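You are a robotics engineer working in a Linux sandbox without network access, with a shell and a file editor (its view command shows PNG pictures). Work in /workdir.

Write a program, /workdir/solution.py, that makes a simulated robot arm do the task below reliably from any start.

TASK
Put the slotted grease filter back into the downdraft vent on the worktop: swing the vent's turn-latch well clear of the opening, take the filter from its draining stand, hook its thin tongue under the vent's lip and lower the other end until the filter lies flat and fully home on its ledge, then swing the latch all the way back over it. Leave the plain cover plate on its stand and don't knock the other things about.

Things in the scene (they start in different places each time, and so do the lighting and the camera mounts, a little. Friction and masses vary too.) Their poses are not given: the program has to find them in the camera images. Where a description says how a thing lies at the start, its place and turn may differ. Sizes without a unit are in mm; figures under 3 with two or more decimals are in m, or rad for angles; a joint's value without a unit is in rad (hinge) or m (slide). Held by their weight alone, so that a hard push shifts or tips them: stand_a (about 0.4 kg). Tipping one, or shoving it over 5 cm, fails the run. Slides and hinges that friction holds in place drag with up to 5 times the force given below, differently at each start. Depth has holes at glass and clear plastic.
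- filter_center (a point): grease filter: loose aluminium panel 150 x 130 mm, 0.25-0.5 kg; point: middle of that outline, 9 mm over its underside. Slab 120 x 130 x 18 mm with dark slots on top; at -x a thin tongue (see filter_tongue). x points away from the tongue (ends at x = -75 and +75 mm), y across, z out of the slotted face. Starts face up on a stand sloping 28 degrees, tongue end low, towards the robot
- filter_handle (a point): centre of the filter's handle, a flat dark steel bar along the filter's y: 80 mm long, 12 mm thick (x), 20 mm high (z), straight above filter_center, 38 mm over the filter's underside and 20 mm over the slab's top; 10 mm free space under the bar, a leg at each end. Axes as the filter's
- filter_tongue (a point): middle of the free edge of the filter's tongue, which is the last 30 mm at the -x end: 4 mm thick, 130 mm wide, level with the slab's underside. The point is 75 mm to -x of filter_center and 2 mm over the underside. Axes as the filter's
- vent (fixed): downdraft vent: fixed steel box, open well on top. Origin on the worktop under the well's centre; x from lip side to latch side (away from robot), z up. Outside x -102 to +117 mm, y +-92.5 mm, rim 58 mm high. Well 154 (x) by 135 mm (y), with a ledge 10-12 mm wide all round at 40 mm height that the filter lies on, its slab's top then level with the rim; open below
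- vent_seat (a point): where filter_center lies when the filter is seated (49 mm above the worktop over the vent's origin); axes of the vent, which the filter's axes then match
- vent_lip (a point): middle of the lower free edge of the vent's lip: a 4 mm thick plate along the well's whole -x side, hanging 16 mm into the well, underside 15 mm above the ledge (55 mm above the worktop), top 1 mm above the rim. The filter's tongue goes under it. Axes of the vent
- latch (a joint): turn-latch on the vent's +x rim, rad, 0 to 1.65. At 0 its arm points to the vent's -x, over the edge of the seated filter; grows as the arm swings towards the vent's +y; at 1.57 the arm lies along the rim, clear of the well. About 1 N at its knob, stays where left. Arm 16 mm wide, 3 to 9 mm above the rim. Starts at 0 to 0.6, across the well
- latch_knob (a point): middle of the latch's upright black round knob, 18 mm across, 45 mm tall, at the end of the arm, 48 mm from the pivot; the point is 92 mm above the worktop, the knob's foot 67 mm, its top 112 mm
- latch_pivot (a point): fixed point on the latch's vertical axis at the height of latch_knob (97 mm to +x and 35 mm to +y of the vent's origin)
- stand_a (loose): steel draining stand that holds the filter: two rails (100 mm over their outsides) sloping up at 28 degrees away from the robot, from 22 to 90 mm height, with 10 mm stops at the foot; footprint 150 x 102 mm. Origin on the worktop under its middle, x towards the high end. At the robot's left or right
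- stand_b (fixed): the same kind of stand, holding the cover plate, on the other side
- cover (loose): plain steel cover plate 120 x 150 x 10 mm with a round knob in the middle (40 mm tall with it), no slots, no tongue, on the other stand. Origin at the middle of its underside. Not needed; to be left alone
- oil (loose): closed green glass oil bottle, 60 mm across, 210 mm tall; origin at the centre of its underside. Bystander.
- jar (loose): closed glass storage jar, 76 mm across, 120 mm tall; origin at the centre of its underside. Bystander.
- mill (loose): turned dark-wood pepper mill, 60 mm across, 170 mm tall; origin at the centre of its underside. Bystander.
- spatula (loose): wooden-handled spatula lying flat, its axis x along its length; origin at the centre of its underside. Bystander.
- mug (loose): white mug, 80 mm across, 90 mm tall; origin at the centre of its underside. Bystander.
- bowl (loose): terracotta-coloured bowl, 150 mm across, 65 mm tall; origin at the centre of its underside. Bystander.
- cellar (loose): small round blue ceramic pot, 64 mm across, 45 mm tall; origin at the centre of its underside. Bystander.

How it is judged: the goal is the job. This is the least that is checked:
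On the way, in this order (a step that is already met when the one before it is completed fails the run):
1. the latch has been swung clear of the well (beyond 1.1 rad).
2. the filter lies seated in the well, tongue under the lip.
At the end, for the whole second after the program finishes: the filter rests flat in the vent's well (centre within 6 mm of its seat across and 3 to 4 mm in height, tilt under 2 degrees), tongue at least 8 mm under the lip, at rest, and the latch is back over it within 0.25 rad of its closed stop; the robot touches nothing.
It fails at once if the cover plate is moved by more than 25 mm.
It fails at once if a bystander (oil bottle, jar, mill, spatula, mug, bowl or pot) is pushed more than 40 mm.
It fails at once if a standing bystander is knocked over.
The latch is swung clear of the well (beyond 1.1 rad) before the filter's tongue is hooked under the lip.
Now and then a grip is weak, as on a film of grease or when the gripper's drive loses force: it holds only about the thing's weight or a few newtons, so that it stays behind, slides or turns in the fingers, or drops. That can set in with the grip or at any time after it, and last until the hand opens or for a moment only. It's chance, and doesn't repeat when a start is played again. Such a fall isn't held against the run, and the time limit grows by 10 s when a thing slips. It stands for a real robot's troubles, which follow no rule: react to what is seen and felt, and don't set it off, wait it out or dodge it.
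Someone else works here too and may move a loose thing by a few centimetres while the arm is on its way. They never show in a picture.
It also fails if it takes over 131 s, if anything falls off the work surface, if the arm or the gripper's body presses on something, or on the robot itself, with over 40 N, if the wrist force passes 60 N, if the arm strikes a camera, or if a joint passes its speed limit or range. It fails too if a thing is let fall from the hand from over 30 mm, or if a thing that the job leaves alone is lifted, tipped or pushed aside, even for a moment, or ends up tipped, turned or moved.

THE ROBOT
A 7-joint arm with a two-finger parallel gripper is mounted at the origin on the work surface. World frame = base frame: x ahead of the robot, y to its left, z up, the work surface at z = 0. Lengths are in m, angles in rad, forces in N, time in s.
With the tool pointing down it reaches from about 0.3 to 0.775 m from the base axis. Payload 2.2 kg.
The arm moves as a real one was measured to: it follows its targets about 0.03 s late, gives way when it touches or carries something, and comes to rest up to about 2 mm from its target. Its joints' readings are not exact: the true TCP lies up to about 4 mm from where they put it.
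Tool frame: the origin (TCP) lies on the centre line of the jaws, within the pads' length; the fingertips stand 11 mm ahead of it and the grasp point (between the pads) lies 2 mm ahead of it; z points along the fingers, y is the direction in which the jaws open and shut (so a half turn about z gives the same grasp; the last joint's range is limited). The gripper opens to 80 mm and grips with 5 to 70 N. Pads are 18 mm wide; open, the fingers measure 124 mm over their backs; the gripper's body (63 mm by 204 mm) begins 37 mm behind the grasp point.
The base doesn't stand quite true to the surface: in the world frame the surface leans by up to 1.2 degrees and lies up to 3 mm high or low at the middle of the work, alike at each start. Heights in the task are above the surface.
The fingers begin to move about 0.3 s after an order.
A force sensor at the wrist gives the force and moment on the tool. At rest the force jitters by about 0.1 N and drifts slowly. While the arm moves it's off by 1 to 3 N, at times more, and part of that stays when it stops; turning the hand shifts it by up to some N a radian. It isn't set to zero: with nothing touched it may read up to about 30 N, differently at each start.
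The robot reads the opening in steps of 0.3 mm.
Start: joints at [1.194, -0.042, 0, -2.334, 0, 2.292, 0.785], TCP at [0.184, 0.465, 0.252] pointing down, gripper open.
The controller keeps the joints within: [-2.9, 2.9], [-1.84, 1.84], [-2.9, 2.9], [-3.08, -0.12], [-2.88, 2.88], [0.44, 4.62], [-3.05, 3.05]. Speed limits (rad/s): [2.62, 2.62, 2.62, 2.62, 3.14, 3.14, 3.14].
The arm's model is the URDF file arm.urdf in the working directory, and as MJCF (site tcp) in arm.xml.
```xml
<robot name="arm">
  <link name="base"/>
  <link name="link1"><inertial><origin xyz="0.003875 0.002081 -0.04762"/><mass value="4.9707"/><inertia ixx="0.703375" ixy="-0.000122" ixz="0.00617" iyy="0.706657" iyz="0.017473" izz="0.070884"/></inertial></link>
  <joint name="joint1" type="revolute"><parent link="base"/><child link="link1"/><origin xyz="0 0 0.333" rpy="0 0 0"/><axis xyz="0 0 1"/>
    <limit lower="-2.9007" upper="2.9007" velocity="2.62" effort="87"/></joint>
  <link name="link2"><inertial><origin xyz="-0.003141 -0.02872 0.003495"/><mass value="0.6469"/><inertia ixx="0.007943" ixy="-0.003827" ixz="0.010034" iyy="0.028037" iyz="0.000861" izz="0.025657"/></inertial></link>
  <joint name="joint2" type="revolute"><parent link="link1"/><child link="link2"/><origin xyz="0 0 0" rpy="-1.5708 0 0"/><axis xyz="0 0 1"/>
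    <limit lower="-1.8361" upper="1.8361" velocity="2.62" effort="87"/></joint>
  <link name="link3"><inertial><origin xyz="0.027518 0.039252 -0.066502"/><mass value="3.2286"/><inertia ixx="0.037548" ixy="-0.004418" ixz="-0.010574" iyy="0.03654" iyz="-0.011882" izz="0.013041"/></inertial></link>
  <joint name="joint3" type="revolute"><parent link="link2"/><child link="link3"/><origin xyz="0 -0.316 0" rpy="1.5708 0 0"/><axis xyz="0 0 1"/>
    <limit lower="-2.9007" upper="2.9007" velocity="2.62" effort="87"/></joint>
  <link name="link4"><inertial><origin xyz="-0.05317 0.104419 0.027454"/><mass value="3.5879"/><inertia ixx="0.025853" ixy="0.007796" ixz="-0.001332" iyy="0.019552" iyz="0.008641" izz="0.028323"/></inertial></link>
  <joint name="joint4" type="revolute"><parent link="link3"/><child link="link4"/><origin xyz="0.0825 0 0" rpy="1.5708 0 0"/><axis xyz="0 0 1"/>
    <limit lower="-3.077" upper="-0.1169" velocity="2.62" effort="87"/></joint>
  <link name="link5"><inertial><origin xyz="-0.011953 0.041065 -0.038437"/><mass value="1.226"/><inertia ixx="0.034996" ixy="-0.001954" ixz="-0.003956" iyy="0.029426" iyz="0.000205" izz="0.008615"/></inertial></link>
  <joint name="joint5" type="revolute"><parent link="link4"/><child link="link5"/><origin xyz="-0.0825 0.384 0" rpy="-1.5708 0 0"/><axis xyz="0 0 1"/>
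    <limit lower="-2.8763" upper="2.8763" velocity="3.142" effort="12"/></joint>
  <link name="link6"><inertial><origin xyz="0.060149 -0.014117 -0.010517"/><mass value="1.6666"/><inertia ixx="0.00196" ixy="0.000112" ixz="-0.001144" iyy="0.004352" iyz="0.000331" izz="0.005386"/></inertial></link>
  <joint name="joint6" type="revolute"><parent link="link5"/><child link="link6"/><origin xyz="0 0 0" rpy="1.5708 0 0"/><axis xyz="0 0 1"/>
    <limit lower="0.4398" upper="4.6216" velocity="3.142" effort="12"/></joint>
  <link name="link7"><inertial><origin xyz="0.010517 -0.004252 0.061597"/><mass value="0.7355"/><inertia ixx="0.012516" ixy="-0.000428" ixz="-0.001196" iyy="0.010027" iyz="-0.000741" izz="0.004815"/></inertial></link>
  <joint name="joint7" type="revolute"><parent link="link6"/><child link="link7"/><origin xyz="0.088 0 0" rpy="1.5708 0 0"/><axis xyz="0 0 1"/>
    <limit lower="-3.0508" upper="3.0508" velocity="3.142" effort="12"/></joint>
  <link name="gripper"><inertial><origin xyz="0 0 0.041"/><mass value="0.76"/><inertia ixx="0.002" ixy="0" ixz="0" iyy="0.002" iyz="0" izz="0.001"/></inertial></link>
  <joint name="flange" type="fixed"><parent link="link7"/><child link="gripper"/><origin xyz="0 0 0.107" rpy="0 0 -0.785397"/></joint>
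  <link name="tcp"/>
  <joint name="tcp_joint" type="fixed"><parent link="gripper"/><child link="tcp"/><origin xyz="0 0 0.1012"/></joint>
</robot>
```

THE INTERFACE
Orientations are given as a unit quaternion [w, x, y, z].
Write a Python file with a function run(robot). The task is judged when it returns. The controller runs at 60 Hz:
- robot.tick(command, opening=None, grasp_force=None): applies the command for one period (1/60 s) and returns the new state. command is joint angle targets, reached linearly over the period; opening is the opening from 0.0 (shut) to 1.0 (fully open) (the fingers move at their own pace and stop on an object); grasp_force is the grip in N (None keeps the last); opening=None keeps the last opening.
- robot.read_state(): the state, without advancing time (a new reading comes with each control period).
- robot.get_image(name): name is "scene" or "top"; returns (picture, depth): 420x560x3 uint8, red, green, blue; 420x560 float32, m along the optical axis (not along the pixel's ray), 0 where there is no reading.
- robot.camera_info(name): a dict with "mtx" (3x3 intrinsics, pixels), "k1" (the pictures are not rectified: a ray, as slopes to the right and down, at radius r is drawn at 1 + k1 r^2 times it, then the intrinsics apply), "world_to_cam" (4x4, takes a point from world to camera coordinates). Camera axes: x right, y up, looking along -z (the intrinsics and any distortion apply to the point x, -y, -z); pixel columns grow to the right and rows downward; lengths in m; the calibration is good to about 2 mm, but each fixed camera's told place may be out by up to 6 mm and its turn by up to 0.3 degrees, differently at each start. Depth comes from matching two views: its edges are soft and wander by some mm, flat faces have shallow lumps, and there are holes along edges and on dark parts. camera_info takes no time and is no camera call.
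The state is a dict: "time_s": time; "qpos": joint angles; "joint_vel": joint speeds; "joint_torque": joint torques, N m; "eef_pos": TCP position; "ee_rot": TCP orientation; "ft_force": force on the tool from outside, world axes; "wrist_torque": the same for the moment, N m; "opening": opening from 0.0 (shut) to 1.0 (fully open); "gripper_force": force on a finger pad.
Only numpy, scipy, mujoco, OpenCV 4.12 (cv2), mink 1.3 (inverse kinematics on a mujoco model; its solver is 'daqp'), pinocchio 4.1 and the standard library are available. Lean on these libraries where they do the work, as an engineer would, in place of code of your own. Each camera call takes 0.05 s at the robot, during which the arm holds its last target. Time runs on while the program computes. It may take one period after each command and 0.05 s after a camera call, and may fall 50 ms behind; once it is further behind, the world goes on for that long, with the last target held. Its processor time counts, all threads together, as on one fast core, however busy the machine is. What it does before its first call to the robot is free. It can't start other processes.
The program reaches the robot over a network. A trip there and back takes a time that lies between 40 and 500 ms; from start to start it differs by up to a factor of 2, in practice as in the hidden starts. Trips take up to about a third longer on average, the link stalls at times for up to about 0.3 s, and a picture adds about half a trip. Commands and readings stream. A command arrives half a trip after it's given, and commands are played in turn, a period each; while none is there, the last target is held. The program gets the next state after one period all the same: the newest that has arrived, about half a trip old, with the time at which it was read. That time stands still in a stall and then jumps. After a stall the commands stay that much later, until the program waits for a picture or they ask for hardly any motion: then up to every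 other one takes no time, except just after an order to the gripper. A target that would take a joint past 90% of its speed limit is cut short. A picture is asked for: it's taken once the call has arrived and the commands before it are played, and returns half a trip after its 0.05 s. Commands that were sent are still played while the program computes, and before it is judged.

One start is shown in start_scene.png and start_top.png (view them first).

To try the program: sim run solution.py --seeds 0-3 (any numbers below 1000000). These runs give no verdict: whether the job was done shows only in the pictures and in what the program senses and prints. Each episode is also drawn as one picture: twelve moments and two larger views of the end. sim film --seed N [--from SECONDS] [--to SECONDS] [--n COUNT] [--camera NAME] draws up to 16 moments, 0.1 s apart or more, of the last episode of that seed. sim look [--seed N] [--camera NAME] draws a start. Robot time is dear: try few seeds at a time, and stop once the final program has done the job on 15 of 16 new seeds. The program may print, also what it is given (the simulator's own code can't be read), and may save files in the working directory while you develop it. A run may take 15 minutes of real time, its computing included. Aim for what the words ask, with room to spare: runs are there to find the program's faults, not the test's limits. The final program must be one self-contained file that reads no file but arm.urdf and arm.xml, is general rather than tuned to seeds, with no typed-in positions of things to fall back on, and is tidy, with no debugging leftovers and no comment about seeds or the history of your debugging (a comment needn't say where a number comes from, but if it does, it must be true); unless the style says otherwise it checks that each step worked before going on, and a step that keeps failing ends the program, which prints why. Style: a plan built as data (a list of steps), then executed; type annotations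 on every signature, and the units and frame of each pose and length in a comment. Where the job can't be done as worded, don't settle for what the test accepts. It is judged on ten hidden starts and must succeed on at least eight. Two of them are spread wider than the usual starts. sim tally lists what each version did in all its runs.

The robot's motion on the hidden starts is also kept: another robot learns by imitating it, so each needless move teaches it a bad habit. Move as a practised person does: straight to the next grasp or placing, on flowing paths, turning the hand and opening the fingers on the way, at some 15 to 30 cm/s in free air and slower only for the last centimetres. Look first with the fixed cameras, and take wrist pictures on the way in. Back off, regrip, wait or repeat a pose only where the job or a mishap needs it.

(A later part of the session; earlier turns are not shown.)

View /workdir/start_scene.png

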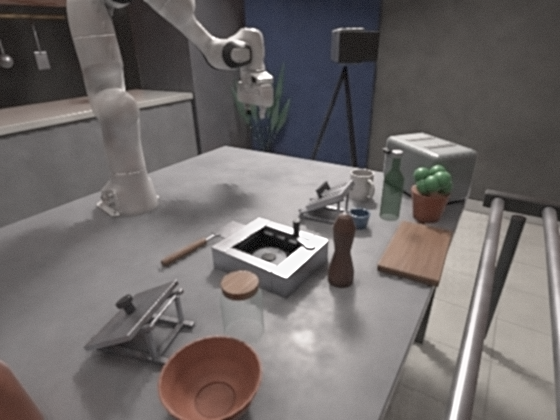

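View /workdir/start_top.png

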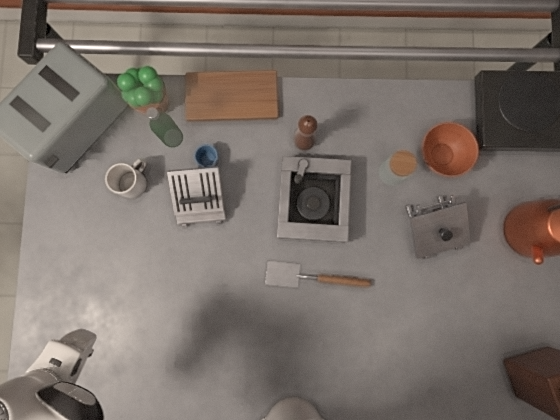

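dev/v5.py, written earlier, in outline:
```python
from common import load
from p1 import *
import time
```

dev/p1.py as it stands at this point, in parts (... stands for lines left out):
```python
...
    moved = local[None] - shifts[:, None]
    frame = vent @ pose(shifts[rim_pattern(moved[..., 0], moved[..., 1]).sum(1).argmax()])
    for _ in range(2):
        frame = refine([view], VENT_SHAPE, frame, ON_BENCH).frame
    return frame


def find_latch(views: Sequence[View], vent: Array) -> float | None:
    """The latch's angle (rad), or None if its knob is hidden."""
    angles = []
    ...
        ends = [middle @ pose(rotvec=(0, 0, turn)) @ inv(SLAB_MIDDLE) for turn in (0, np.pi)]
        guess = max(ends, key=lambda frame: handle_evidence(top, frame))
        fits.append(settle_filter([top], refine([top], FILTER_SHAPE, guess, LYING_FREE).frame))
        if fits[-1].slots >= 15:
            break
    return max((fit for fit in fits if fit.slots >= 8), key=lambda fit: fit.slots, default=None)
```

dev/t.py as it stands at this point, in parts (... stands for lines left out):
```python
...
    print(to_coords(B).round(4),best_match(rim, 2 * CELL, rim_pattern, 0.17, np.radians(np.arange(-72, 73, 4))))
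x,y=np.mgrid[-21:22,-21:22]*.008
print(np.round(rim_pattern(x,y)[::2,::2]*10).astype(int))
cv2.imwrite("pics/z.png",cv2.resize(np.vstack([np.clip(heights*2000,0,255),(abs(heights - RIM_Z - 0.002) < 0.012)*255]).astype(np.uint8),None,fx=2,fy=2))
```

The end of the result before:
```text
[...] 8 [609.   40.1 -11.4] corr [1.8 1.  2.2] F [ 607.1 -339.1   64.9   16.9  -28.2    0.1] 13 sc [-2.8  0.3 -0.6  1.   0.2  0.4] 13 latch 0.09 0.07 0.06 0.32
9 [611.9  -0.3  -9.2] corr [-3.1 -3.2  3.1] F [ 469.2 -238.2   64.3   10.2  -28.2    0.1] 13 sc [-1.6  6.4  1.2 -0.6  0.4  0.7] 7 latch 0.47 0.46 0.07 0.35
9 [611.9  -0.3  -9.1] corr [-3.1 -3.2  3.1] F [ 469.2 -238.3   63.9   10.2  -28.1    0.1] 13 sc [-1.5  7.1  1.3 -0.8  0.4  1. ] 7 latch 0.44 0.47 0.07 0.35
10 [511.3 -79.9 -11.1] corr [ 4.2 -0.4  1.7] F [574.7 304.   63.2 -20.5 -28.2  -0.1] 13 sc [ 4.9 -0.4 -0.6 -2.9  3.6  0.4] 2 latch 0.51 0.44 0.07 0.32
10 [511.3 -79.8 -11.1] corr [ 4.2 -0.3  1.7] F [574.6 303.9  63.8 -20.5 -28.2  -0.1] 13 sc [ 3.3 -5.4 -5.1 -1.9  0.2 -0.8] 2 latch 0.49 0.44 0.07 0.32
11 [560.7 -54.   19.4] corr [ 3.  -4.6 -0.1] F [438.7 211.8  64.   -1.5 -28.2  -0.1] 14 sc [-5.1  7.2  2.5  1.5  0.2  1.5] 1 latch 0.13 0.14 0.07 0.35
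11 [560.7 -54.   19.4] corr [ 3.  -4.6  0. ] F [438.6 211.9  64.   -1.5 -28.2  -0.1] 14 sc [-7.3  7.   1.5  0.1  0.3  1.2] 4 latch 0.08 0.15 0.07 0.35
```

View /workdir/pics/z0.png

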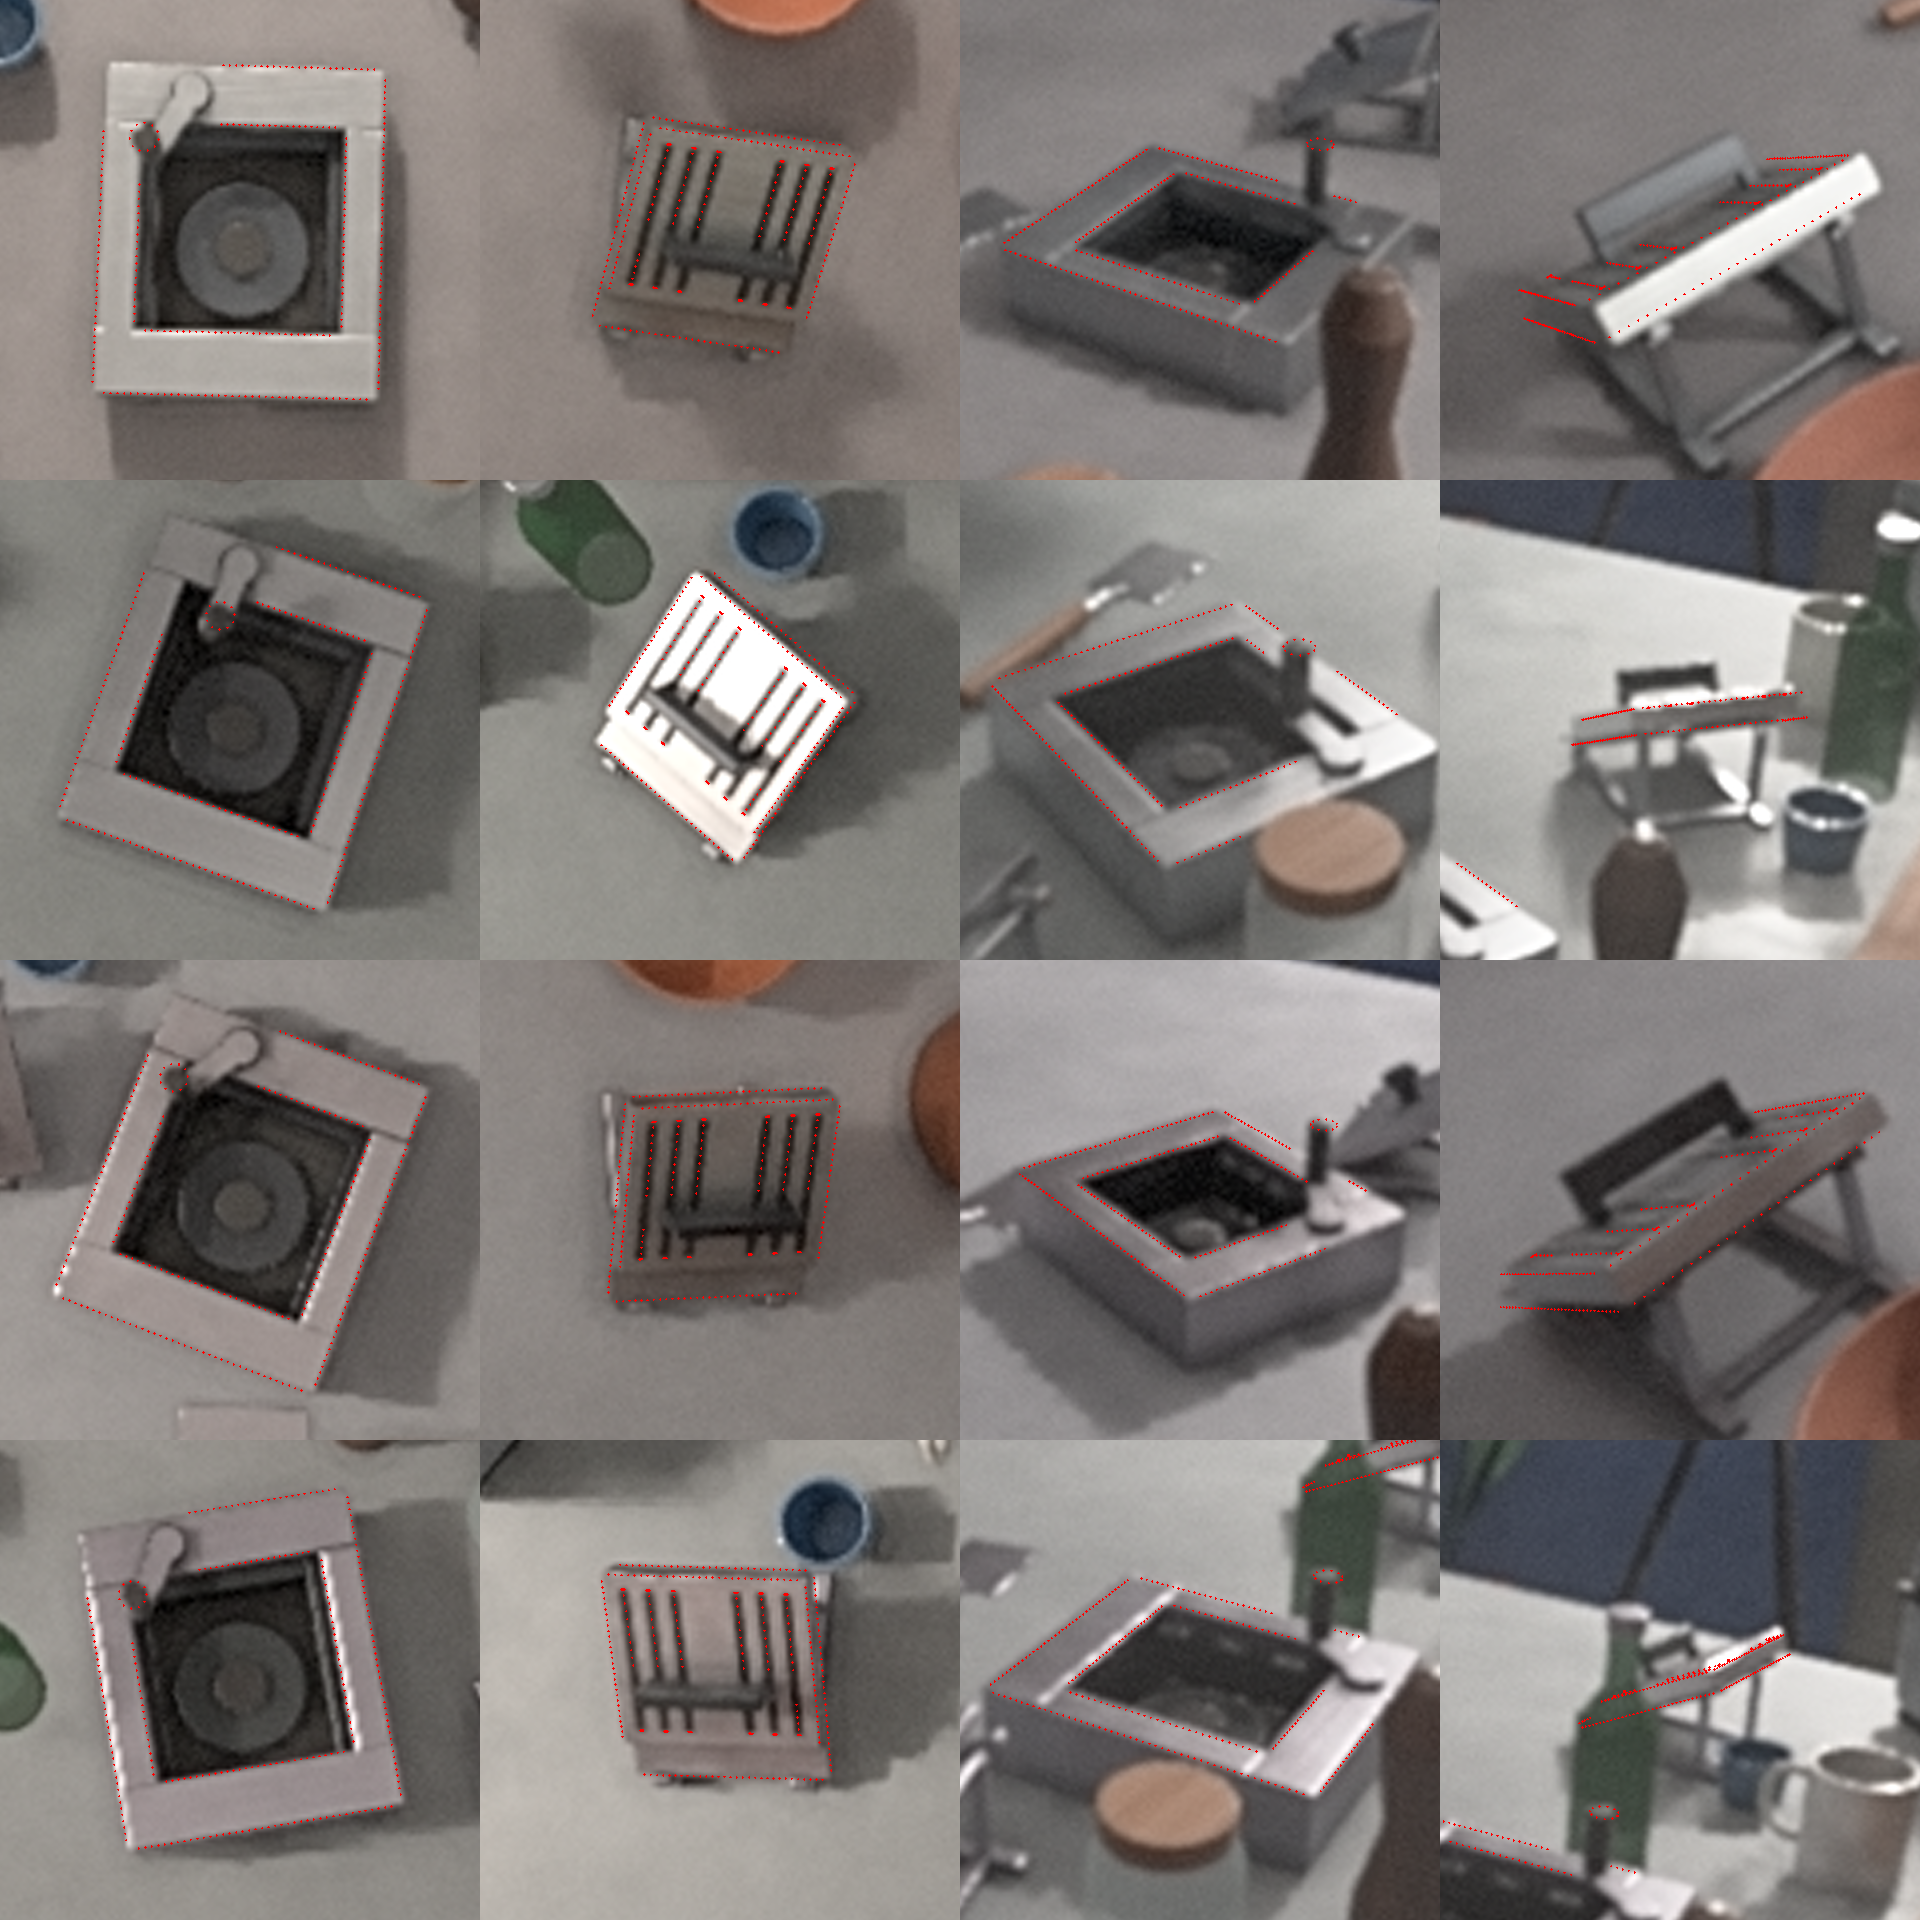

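```bash
cd /workdir; python - <<'E'
s=open("dev/p1.py").read()
s=s.replace("fits[-1].slots >= 15","fits[-1].slots >= 12")
s=s.replace("""        frame = refine([view], VENT_SHAPE, frame, ON_BENCH).frame
    return frame


def find_latch""","""        frame = refine([view], VENT_SHAPE, frame, (*ON_BENCH[:5], 1e-5)).frame
    return frame


def find_latch""")
open("dev/p1.py","w").write(s)
E
cat > dev/p2.py <<'E'


# ---------------------------------------------------------------- keeping clear

MARGIN_STEP, MARGIN_STEPS = 0.008, 6        # m; clearance is graded in this many steps
# Points (m) on the lower outline of the hand, hand frame, and of the filter, filter frame.
HAND_POINTS = np.r_[grid(np.linspace(-0.102, 0.102, 11), [-0.032, 0.0, 0.032], [0.037]),
                    grid([-0.04, -0.02, 0.02, 0.04], [0.0], [-0.009]),
                    grid([-0.05, 0.0, 0.05], [-0.06, 0.06], [0.1])]
FILTER_POINTS = grid(np.linspace(-0.075, 0.075, 7), np.linspace(-SLAB_Y, SLAB_Y, 6), [-0.009])


class Obstacles:
    """Heights (m, bench frame) of all that stands on the surface, as the top camera last saw them."""

    def __init__(self) -> None:
        self.heights = np.zeros(MAP_SIZE, np.float32)
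        self.floors = np.zeros((MARGIN_STEPS, *MAP_SIZE), np.float32)

    def update(self, top: View, arm: Array, filter_frame: Array | None) -> None:
        """Take in a picture, leaving out the arm (points along it, m) and the filter (pose); bench frame."""
        hidden = np.zeros(top.depth.shape, np.uint8)
        for pixel, depth in zip(*top.project(arm)):
            cv2.circle(hidden, tuple(pixel.astype(int).tolist()), int(0.1 * top.focal[0] / depth), 1, -1)
        points = top.cloud()[top.valid & (hidden == 0)]
        points = points[points[:, 2] < 0.3]
        heights = height_map(points + (0, 0, 1)) - 1        # -1 where nothing was seen
        # Of the glass bottle only the cap has depth: give it the bottle's width.
        tall = cv2.dilate(heights * (heights > 0.19), disc(0.02))
        heights = np.where(tall > 0, tall, heights)
        self.heights = np.where(heights > -0.5, heights, self.heights)
        if filter_frame is not None:
            cells = grid(range(MAP_SIZE[0]), range(MAP_SIZE[1]), [0]) * CELL + (*MAP_LOW + CELL / 2, 0)
            cells[:, 2] = self.heights.ravel()
            local = apply(inv(filter_frame), cells)
            on_filter = (abs(local) < (0.085, 0.075, 0.05)).all(1).reshape(MAP_SIZE)
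            self.heights[on_filter] -= np.maximum(local[:, 2] + 0.015, 0).reshape(MAP_SIZE)[on_filter]
        self.floors = np.stack([cv2.dilate(self.heights, disc(step * MARGIN_STEP)) + 0.6 * step * MARGIN_STEP
                                for step in range(MARGIN_STEPS)])

    def crowding(self, path: Array, body: Array) -> Array:
        """For each hand pose (coords, bench frame): 0 if `body` (m, hand frame) is well clear, 1 if it hits."""
        frames = from_coords(path)
        points = body @ frames[:, :3, :3].transpose(0, 2, 1) + frames[:, None, :3, 3]
        cells = np.clip((points[..., :2] - MAP_LOW) / CELL, 0, np.array(MAP_SIZE) - 1).astype(int)
        return (self.floors[:, cells[..., 0], cells[..., 1]] > points[..., 2]).any(2).mean(0)

    def route(self, start: Array, goal: Array, body: Array) -> Array:
        """A short, clear curve of hand poses (coords, bench frame): bowed up or towards the base as needed."""
        share = np.linspace(0, 1, 25)[:, None]
        line, bump = start + share * (goal - start), np.sin(np.pi * share).clip(0) ** 0.8
        inward = -(start[:2] + goal[:2]) / norm(start[:2] + goal[:2])
        paths = [line + bump * np.r_[bow * inward, lift, 0, 0, 0]
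                 for bow in (0, 0.03, 0.06, 0.1, 0.15, 0.2) for lift in (0, 0.02, 0.04, 0.07, 0.1, 0.14, 0.19)]
        paths = [path for path in paths if norm(path[:, :2], axis=1).min() > 0.34] or [line]

        def cost(path: Array) -> float:
            length = norm(np.diff(path[:, :3], axis=0), axis=1).sum()
            return length + 0.3 * (self.crowding(path, body) ** 3).sum() + 0.1 * path[:, 2].max()

        return min(paths, key=cost)


def disc(radius: float) -> Array:
    """A disc of `radius` (m) in cells of the height map."""
    size = 2 * round(radius / CELL) + 1
    return cv2.getStructuringElement(cv2.MORPH_ELLIPSE, (size, size))


# ---------------------------------------------------------------- the arm

RATE = 60                   # control periods a second
FULL_OPENING = 0.08         # m
FINGER_DELAY = 0.3          # s from an order to the fingers' moving
FAST, NEAR = 0.27, 0.09     # m/s: in free air, and for the last centimetres
TURN_SPEED = 1.2            # rad/s
TCP_IN_HAND = np.array([[0, 1, 0, 0], [1, 0, 0, 0], [0, 0, -1, 0.002], [0, 0, 0, 1]], float)
Leg = tuple[Array, float]   # hand pose to reach (coords, bench frame) and the speed to it (m/s)


def time_path(start: Array, legs: Sequence[Leg], blend: float) -> Array:
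    """Hand coords for each control period, with starts, stops and corners rounded over `blend` (s)."""
    points = np.array([start] + [leg[0] for leg in legs])
    steps = np.diff(points, axis=0)
    spans = np.maximum(norm(steps[:, :3], axis=1) / [leg[1] for leg in legs],
                       norm(steps[:, 3:], axis=1) / TURN_SPEED)
    times = np.r_[0, np.cumsum(spans + 1e-6)]
    window = np.hanning(round(blend * RATE) + 2)[1:-1]
    clock = np.arange(1 - len(window), times[-1] * RATE + len(window)) / RATE
    return np.stack([np.convolve(np.interp(clock, times, column), window / window.sum(), "valid")
                     for column in points.T], 1)


class Arm:
    """Streams hand poses (bench frame) to the robot and keeps its latest readings."""

    def __init__(self, robot: Any) -> None:
        self.model = mujoco.MjModel.from_xml_path("arm.xml")
        self.solver = mink.Configuration(self.model)
        self.reach = mink.FrameTask("tcp", "site", position_cost=1.0, orientation_cost=0.5)
        self.posture = mink.PostureTask(self.model, cost=np.array([0, 0, 3e-3, 0, 0, 0, 0]))
        self.limits = [mink.ConfigurationLimit(self.model, min_distance_from_limits=0.05),
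                       mink.VelocityLimit(self.model, {f"joint{n}": 2.0 for n in range(1, 8)})]
        self.robot = robot
        self.state = robot.read_state()
        self.solver.update(self.state["qpos"])
        self.posture.set_target_from_configuration(self.solver)
        self.bench = np.eye(4)                              # pose in the world frame
        self.sent: deque[Array] = deque(maxlen=2 * RATE)    # joint targets, rad
        self.lags: deque[int] = deque([RATE // 2], maxlen=15)       # periods from command to reading
        self.forces: deque[Array] = deque([self.state["ft_force"]], maxlen=6)       # N, world frame
        self.order: tuple[float, float] = (FULL_OPENING, 20.0)      # opening (m) and grip (N)

    def target(self) -> Array:
        """Pose (bench frame) that the hand was last sent to."""
        return inv(self.bench) @ self.solver.get_transform_frame_to_world("tcp", "site").as_matrix() @ inv(TCP_IN_HAND)

    def hand(self) -> Array:
        """Pose (bench frame) of the hand by the latest reading."""
        tcp = mink.SE3(np.r_[self.state["ee_rot"], self.state["eef_pos"]]).as_matrix()
        return inv(self.bench) @ tcp @ inv(TCP_IN_HAND)

    def skeleton(self) -> Array:
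        """Points (m, bench frame) along the links and the hand's body."""
        joints = apply(inv(self.bench), np.r_[np.zeros((1, 3)), self.solver.data.xpos[1:]])
        body = apply(self.target(), grid([-0.05, 0.0, 0.05], [0.0], [0.07]))
        return np.r_[np.linspace(joints[:-1], joints[1:], 6).reshape(-1, 3), body]

    def width(self) -> float:
        """The gap between the fingers (m)."""
        return self.state["opening"] * FULL_OPENING

    def force(self) -> Array:
        """The wrist force (N, world frame) over the last 0.1 s, with the sensor's offset still in it."""
        return np.mean(self.forces, 0)

    def tick(self, coords: Array | None = None) -> None:
        """One control period, towards a hand pose (coords, bench frame) or holding still."""
        if coords is not None:
            self.reach.set_target(mink.SE3.from_matrix(self.bench @ from_coords(coords) @ TCP_IN_HAND))
            velocity = mink.solve_ik(self.solver, [self.reach, self.posture], 1 / RATE, "daqp",
                                     damping=1e-4, limits=self.limits)
            self.solver.integrate_inplace(velocity, 1 / RATE)
        self.sent.appendleft(self.solver.q)
        self.state = self.robot.tick(self.sent[0], self.order[0] / FULL_OPENING, self.order[1])
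        self.forces.append(self.state["ft_force"])
        if norm(self.state["joint_vel"]) > 0.2:
            self.lags.append(int(norm(np.array(self.sent) - self.state["qpos"], axis=1).argmin()))

    def hold(self, seconds: float) -> None:
        """Keep still."""
        for _ in range(round(seconds * RATE)):
            self.tick()

    def catch_up(self) -> None:
        """Keep still until the readings show the outcome of the last command."""
        self.hold(np.median(self.lags) / RATE + 0.1)

    def move(self, legs: Sequence[Leg], stop: Callable[[], bool] | None = None,
             last_order: tuple[float, float] | None = None, blend: float = 0.45) -> bool:
        """Flow through `legs`; returns False if `stop` called a halt on the way.

        `last_order` (opening in m, grip in N) is timed so that the fingers move as the hand arrives.
        """
        path = time_path(to_coords(self.target()), legs, blend)
        for index, coords in enumerate(path):
            if last_order and len(path) - index <= FINGER_DELAY * RATE:
                self.order = last_order
            self.tick(coords)
            if stop and stop():
                for place in index + np.cumsum(np.linspace(1, 0, 9)[1:]):
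                    self.tick(np.array([np.interp(place, range(len(path)), column) for column in path.T]))
                return False
        return True

    def await_grip(self) -> float:
        """Wait until the closing fingers have stopped; returns the gap (m)."""
        for _ in range(2 * RATE):
            self.tick()
            if self.state["gripper_force"] > 0.6 * self.order[1] or self.width() < 0.003:
                break
        return self.width()

    def let_go(self, width: float) -> None:
        """Open the fingers to `width` (m), giving them time to come off."""
        self.order = (width, self.order[1])
        self.hold(FINGER_DELAY + 0.1)

    def pushed(self, limit: float) -> Callable[[], bool]:
        """A test of whether the wrist force has changed by over `limit` (N) from now."""
        before = self.force()
        return lambda: bool(norm(self.force() - before) > limit)
E
cat > dev/p3.py <<'E'


def run(robot):
    arm=Arm(robot)
    infos={n:robot.camera_info(n) for n in("top","scene")}
    V={n:View(*robot.get_image(n),infos[n],inv(infos[n]["world_to_cam"])) for n in infos}
    arm.bench,vent=calibrate(V);cams={n:V[n].camera for n in V}
    def look(n): return View(*robot.get_image(n),infos[n],cams[n])
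    F=find_filter(V["top"]).frame;a=find_latch(V.values(),vent)
    ob=Obstacles();ob.update(V["top"],arm.skeleton(),None)
    def knob(a,z,yaw=.5): return to_coords(vent@pose((*knob_at(a),z),(0,0,yaw)))
    def route(s,g,body): return [(c,FAST) for c in ob.route(s,g,body)[1:]]
    def swing(a,b,pre):
        arm.order=(.045,15)
        arm.move(pre+route(pre[-1][0] if pre else to_coords(arm.target()),knob(a,.15),HAND_POINTS)+[(knob(a,.1),NEAR)],last_order=(0,15))
        mark("grip knob");print("knob",arm.await_grip());mark("swing")
        arm.move([(knob(x,.1),.08) for x in np.linspace(a,b,20)]);mark("swung")
        arm.catch_up();mark("let go");arm.let_go(.045)
    swing(a,1.57,[])
    G=F@pose((0,0,HANDLE_Z));up=knob(1.57,.15);pre=to_coords(G@pose((0,0,.06)))
    arm.move([(up,.15)]+route(up,pre,HAND_POINTS));mark("pregrasp")
    t=look("top");ob.update(t,arm.skeleton(),F)
    arm.move([(to_coords(G),NEAR)],last_order=(0,60));mark("grip handle");print("handle",arm.await_grip());mark("lift")
    H=inv(G)@F
    def at(x,z,p,H,y=0): return to_coords(vent@pose((x,y,z),(0,-np.radians(p),0))@pose(-TONGUE_TIP)@inv(H))
    up=to_coords(pose((0,0,.035))@G@pose((.004,0,.008)))
    arm.move([(up,.12)]+route(up,at(-.045,.085,22,H),np.r_[HAND_POINTS,apply(H,FILTER_POINTS)])+[(at(-.048,.072,22,H),NEAR)]);mark("look")
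    s=look("scene");t=look("top");arm.hold(.1)
    g=arm.hand()@H;mark("hand",arm.hand(),H,vent,cams,arm.bench,arm.target())
    fit=refine([s,t],FILTER_SHAPE,g,(.004,.004,.004,.02,.01,.01))
    print("seen-predicted",(to_coords(inv(g)@fit.frame)*1e3).round(1),(fit.spread*1e3).round(1),fit.slots,"track",(to_coords(inv(arm.target())@arm.hand())*1e3).round(1))
    H=inv(arm.target())@fit.frame
    ok=arm.move([(at(-.05,.063,22,H),.04),(at(-.052,.052,21,H),.015),(at(-.056,.043,19,H),.03),(at(-.0755,.042,13,H),.03),(at(-.0755,.041,5,H),.04),(at(-.0755,.038,0,H),.02)],stop=arm.pushed(12))
    mark("down");print("in",ok,arm.lags)
    arm.catch_up();mark("let go");
    if not ok: return
    arm.let_go(.045)
    up=to_coords(pose((0,0,.05))@arm.target())
    swing(1.57,0,[(up,.15)])
    arm.move([(knob(0,.18),.15)]);look("scene");look("top")
E
cat > dev/wrap.py <<'E'


import pickle as _p, time as _t
_L={"ticks":[],"imgs":[],"marks":[]}
def mark(*a): _L["marks"].append((len(_L["ticks"]),)+a)
class _R:
    def __init__(s,r): s.r=r
    def tick(s,c,opening=None,grasp_force=None):
        st=s.r.tick(c,opening,grasp_force);_L["ticks"].append((np.array(c),opening,grasp_force,st));return st
    def read_state(s): return s.r.read_state()
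    def camera_info(s,n): _L[n+"_info"]=s.r.camera_info(n);return _L[n+"_info"]
    def get_image(s,n):
        im=s.r.get_image(n);_L["imgs"].append((len(_L["ticks"]),n,im,s.r.read_state()));return im
_run=run
def run(robot):
    try:_run(_R(robot))
    finally:_p.dump(_L,open("data/new_%d.pkl"%_t.time_ns(),"wb"))
E
cat > dev/go.sh <<'E'
#!/bin/bash
# usage: go.sh tag seeds...
cd /workdir; tag=$1; shift
cat dev/p1.py dev/p2.py dev/p3.py dev/wrap.py > dev/try.py
for s in "$@"; do sim run dev/try.py --seeds $s; mv data/new_*.pkl data/${tag}_$s.pkl; done
E
chmod +x dev/go.sh; time dev/go.sh a 0 3
```

```text
seed 0: ran (31.27 s, 0.33 s of it while the program computed)
  peaks (forces smoothed over 0.04 s; joint_speed as a share of its limit): {'wrist_N': 18.06, 'joint_speed': 0.63}
  printed:
    knob 0.01753937888198758
    handle 0.011582608695652174
    seen-predicted [ 0.8  1.5  1.3 -1.1  2.8 13.6] [0.6 0.3 0.4 5.8 6.4 6.1] 14 track [-2.4 -0.4 -2.6  0.6  7.1 -2.1]
    in True deque([36, 36, 36, 36, 36, 36, 36, 37, 37, 37, 37, 37, 35, 35, 35], maxlen=15)
    knob 0.01753937888198758
seed 0 drawn, picture: /workdir/pics/film_13_0.png
1 run
seed 3: ran (28.44 s, 0.38 s of it while the program computed)
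  peaks (forces smoothed over 0.04 s; joint_speed as a share of its limit): {'wrist_N': 12.02, 'joint_speed': 0.81}
  printed:
    knob 0.01753937888198758
    handle 0.011582608695652174
    seen-predicted [ -3.1  -3.1  -1.    3.5  -3.2 -35.7] [0.5 0.4 0.4 7.2 6.5 6.3] 9 track [-2.1 -1.  -1.   3.4  2.5 -0.4]
    in True deque([22, 22, 23, 23, 22, 22, 22, 23, 23, 23, 23, 23, 23, 22, 22], maxlen=15)
    knob 0.01753937888198758
seed 3 drawn, picture: /workdir/pics/film_14_3.png
1 run

real	0m58.517s
user	0m0.060s
sys	0m0.015s
```

View /workdir/pics/film_14_3.png

```bash
cd /workdir; cat > dev/tl.py <<'E'
import sys,pickle,numpy as np,mujoco,cv2
L=pickle.load(open(f"data/{sys.argv[1]}.pkl","rb"))
m=mujoco.MjModel.from_xml_path("arm.xml");d=mujoco.MjData(m)
def fk(q): d.qpos[:]=q;mujoco.mj_kinematics(m,d);return d.site_xpos[0].copy()
T=L["ticks"];C=np.array([fk(t[0]) for t in T]);S=lambda k:np.array([t[3][k] for t in T]);P=S("eef_pos");n=len(T)
Q=np.array([t[0] for t in T]);q=S("qpos")
# lag from time stamps: align commands to readings
lag=np.zeros(n);mv=np.linalg.norm(S("joint_vel"),axis=1)>.25;idx=np.nonzero(mv)[0];idx=idx[idx>60]
lg=[np.linalg.norm(Q[i-60:i+1][::-1]-q[i],axis=1).argmin() for i in idx];lag=np.interp(range(n),idx,lg)
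E=P-np.stack([np.interp(np.arange(n)-lag,range(n),c) for c in C.T],1)
F=S("ft_force");F-=F[:10].mean(0);M=S("wrist_torque");M-=M[:10].mean(0)
sp=np.r_[0,np.linalg.norm(np.diff(C,axis=0),axis=1)*60]
rows=[("cmd speed, z",np.c_[sp,C[:,2]],0,.4),("err mm",E*1e3,-6,6),("F",F,-15,15),("M",M,-1,1),("open mm, grip",np.c_[S("opening")*80,S("gripper_force")],0,80),("lag",lag[:,None],0,50)]
W=1800;ims=[]
for name,Y,lo,hi in rows:
    im=np.full((220,W,3),255,np.uint8)
    for v in np.linspace(lo,hi,7 if lo<0 else 5):
        y=int(210-(v-lo)/(hi-lo)*200);cv2.line(im,(0,y),(W,y),(220,)*3);cv2.putText(im,"%.2g"%v,(0,y+4),0,.4,(0,0,0))
    for k in L["marks"]+[i[:2] for i in L["imgs"]]:
        x=int(k[0]/n*W);cv2.line(im,(x,0),(x,220),(180,)*3)
        if not ims: cv2.putText(im,k[1],(x,12+(k[0]*7%5)*12),0,.4,(0,0,0))
    for y,c in zip(Y.T,[(0,0,255),(0,160,0),(255,0,0)]): cv2.polylines(im,[np.c_[np.arange(n)/n*W,210-(y-lo)/(hi-lo)*200].astype(np.int32)],False,c)
    cv2.putText(im,name,(40,14),0,.5,(0,0,0));ims.append(im)
cv2.imwrite("pics/tl.png",np.vstack(ims));print(n/60)
E
python dev/tl.py a_0
cat > dev/v6.py <<'E'
from v5 import *
import pickle
rows=[]
for name in("a_0","a_3"):
    L=pickle.load(open(f"data/{name}.pkl","rb"));_,_,hand,H,vent,cams,bench,tg=[m for m in L["marks"] if m[1]=="hand"][0]
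    V=[View(*im,L[n+"_info"],cams[n]) for _,n,im,_ in L["imgs"]]
    F=find_filter(V[0]).frame
    fit=refine(V[3:5],FILTER_SHAPE,hand@H,(.004,.004,.004,.02,.01,.01))
    rows.append(np.hstack([overlay(V[2],[(FILTER_SHAPE,F)],F[:3,3],80,4)]+[overlay(v,[(VENT_SHAPE,vent),(FILTER_SHAPE,fit.frame)],apply(vent,[0,0,.08]),64,5) for v in V[3:5]]))
cv2.imwrite("pics/z.png",np.vstack(rows))
E
python dev/v6.py
```

View /workdir/pics/tl.png

View /workdir/pics/z.png

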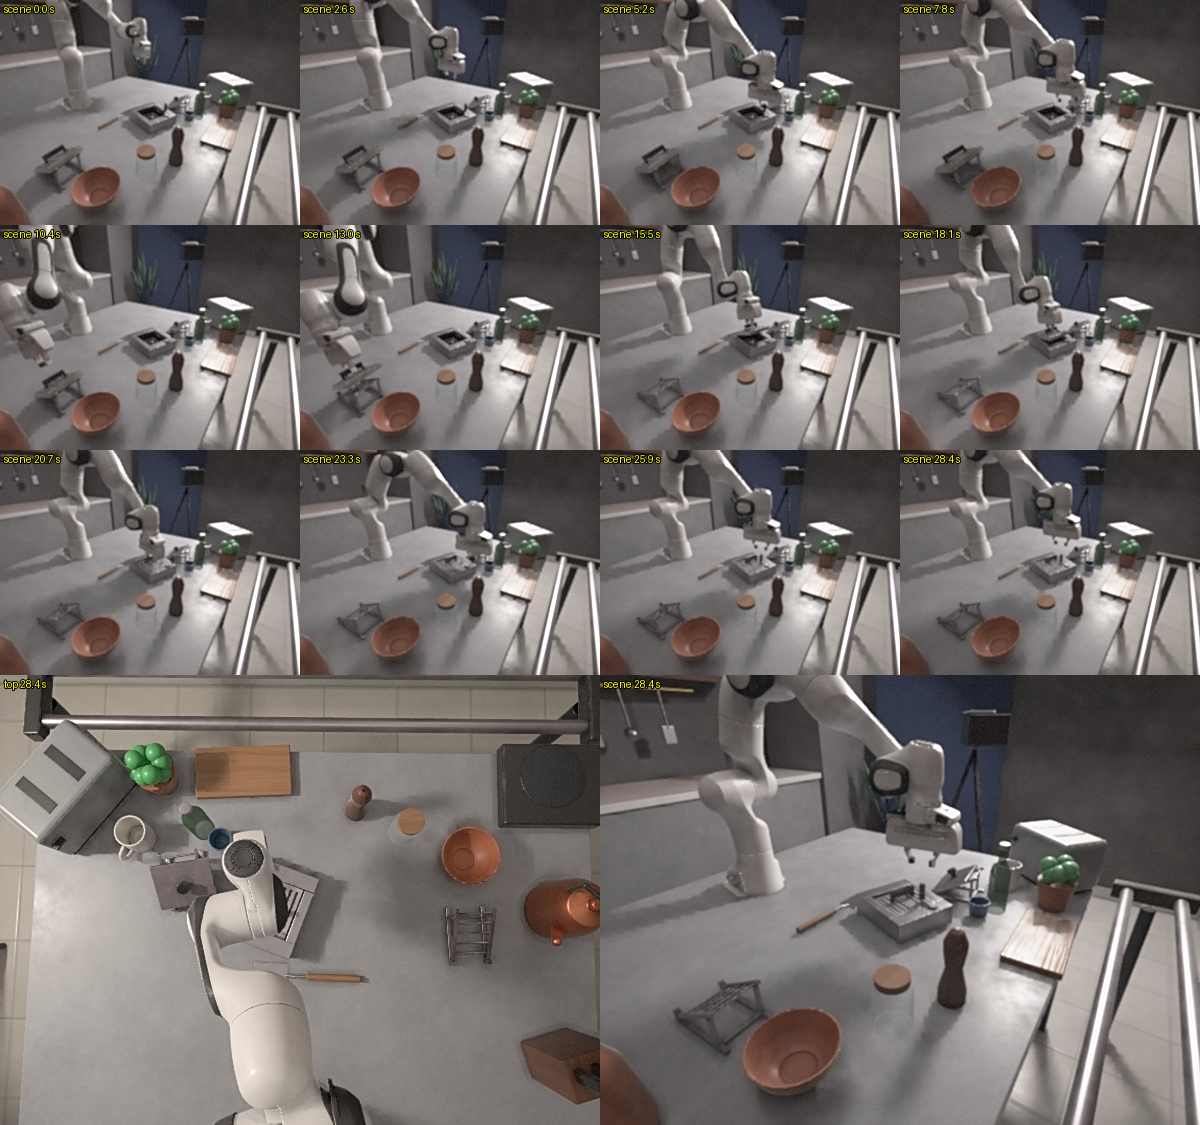

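```text
24.033333333333335
```

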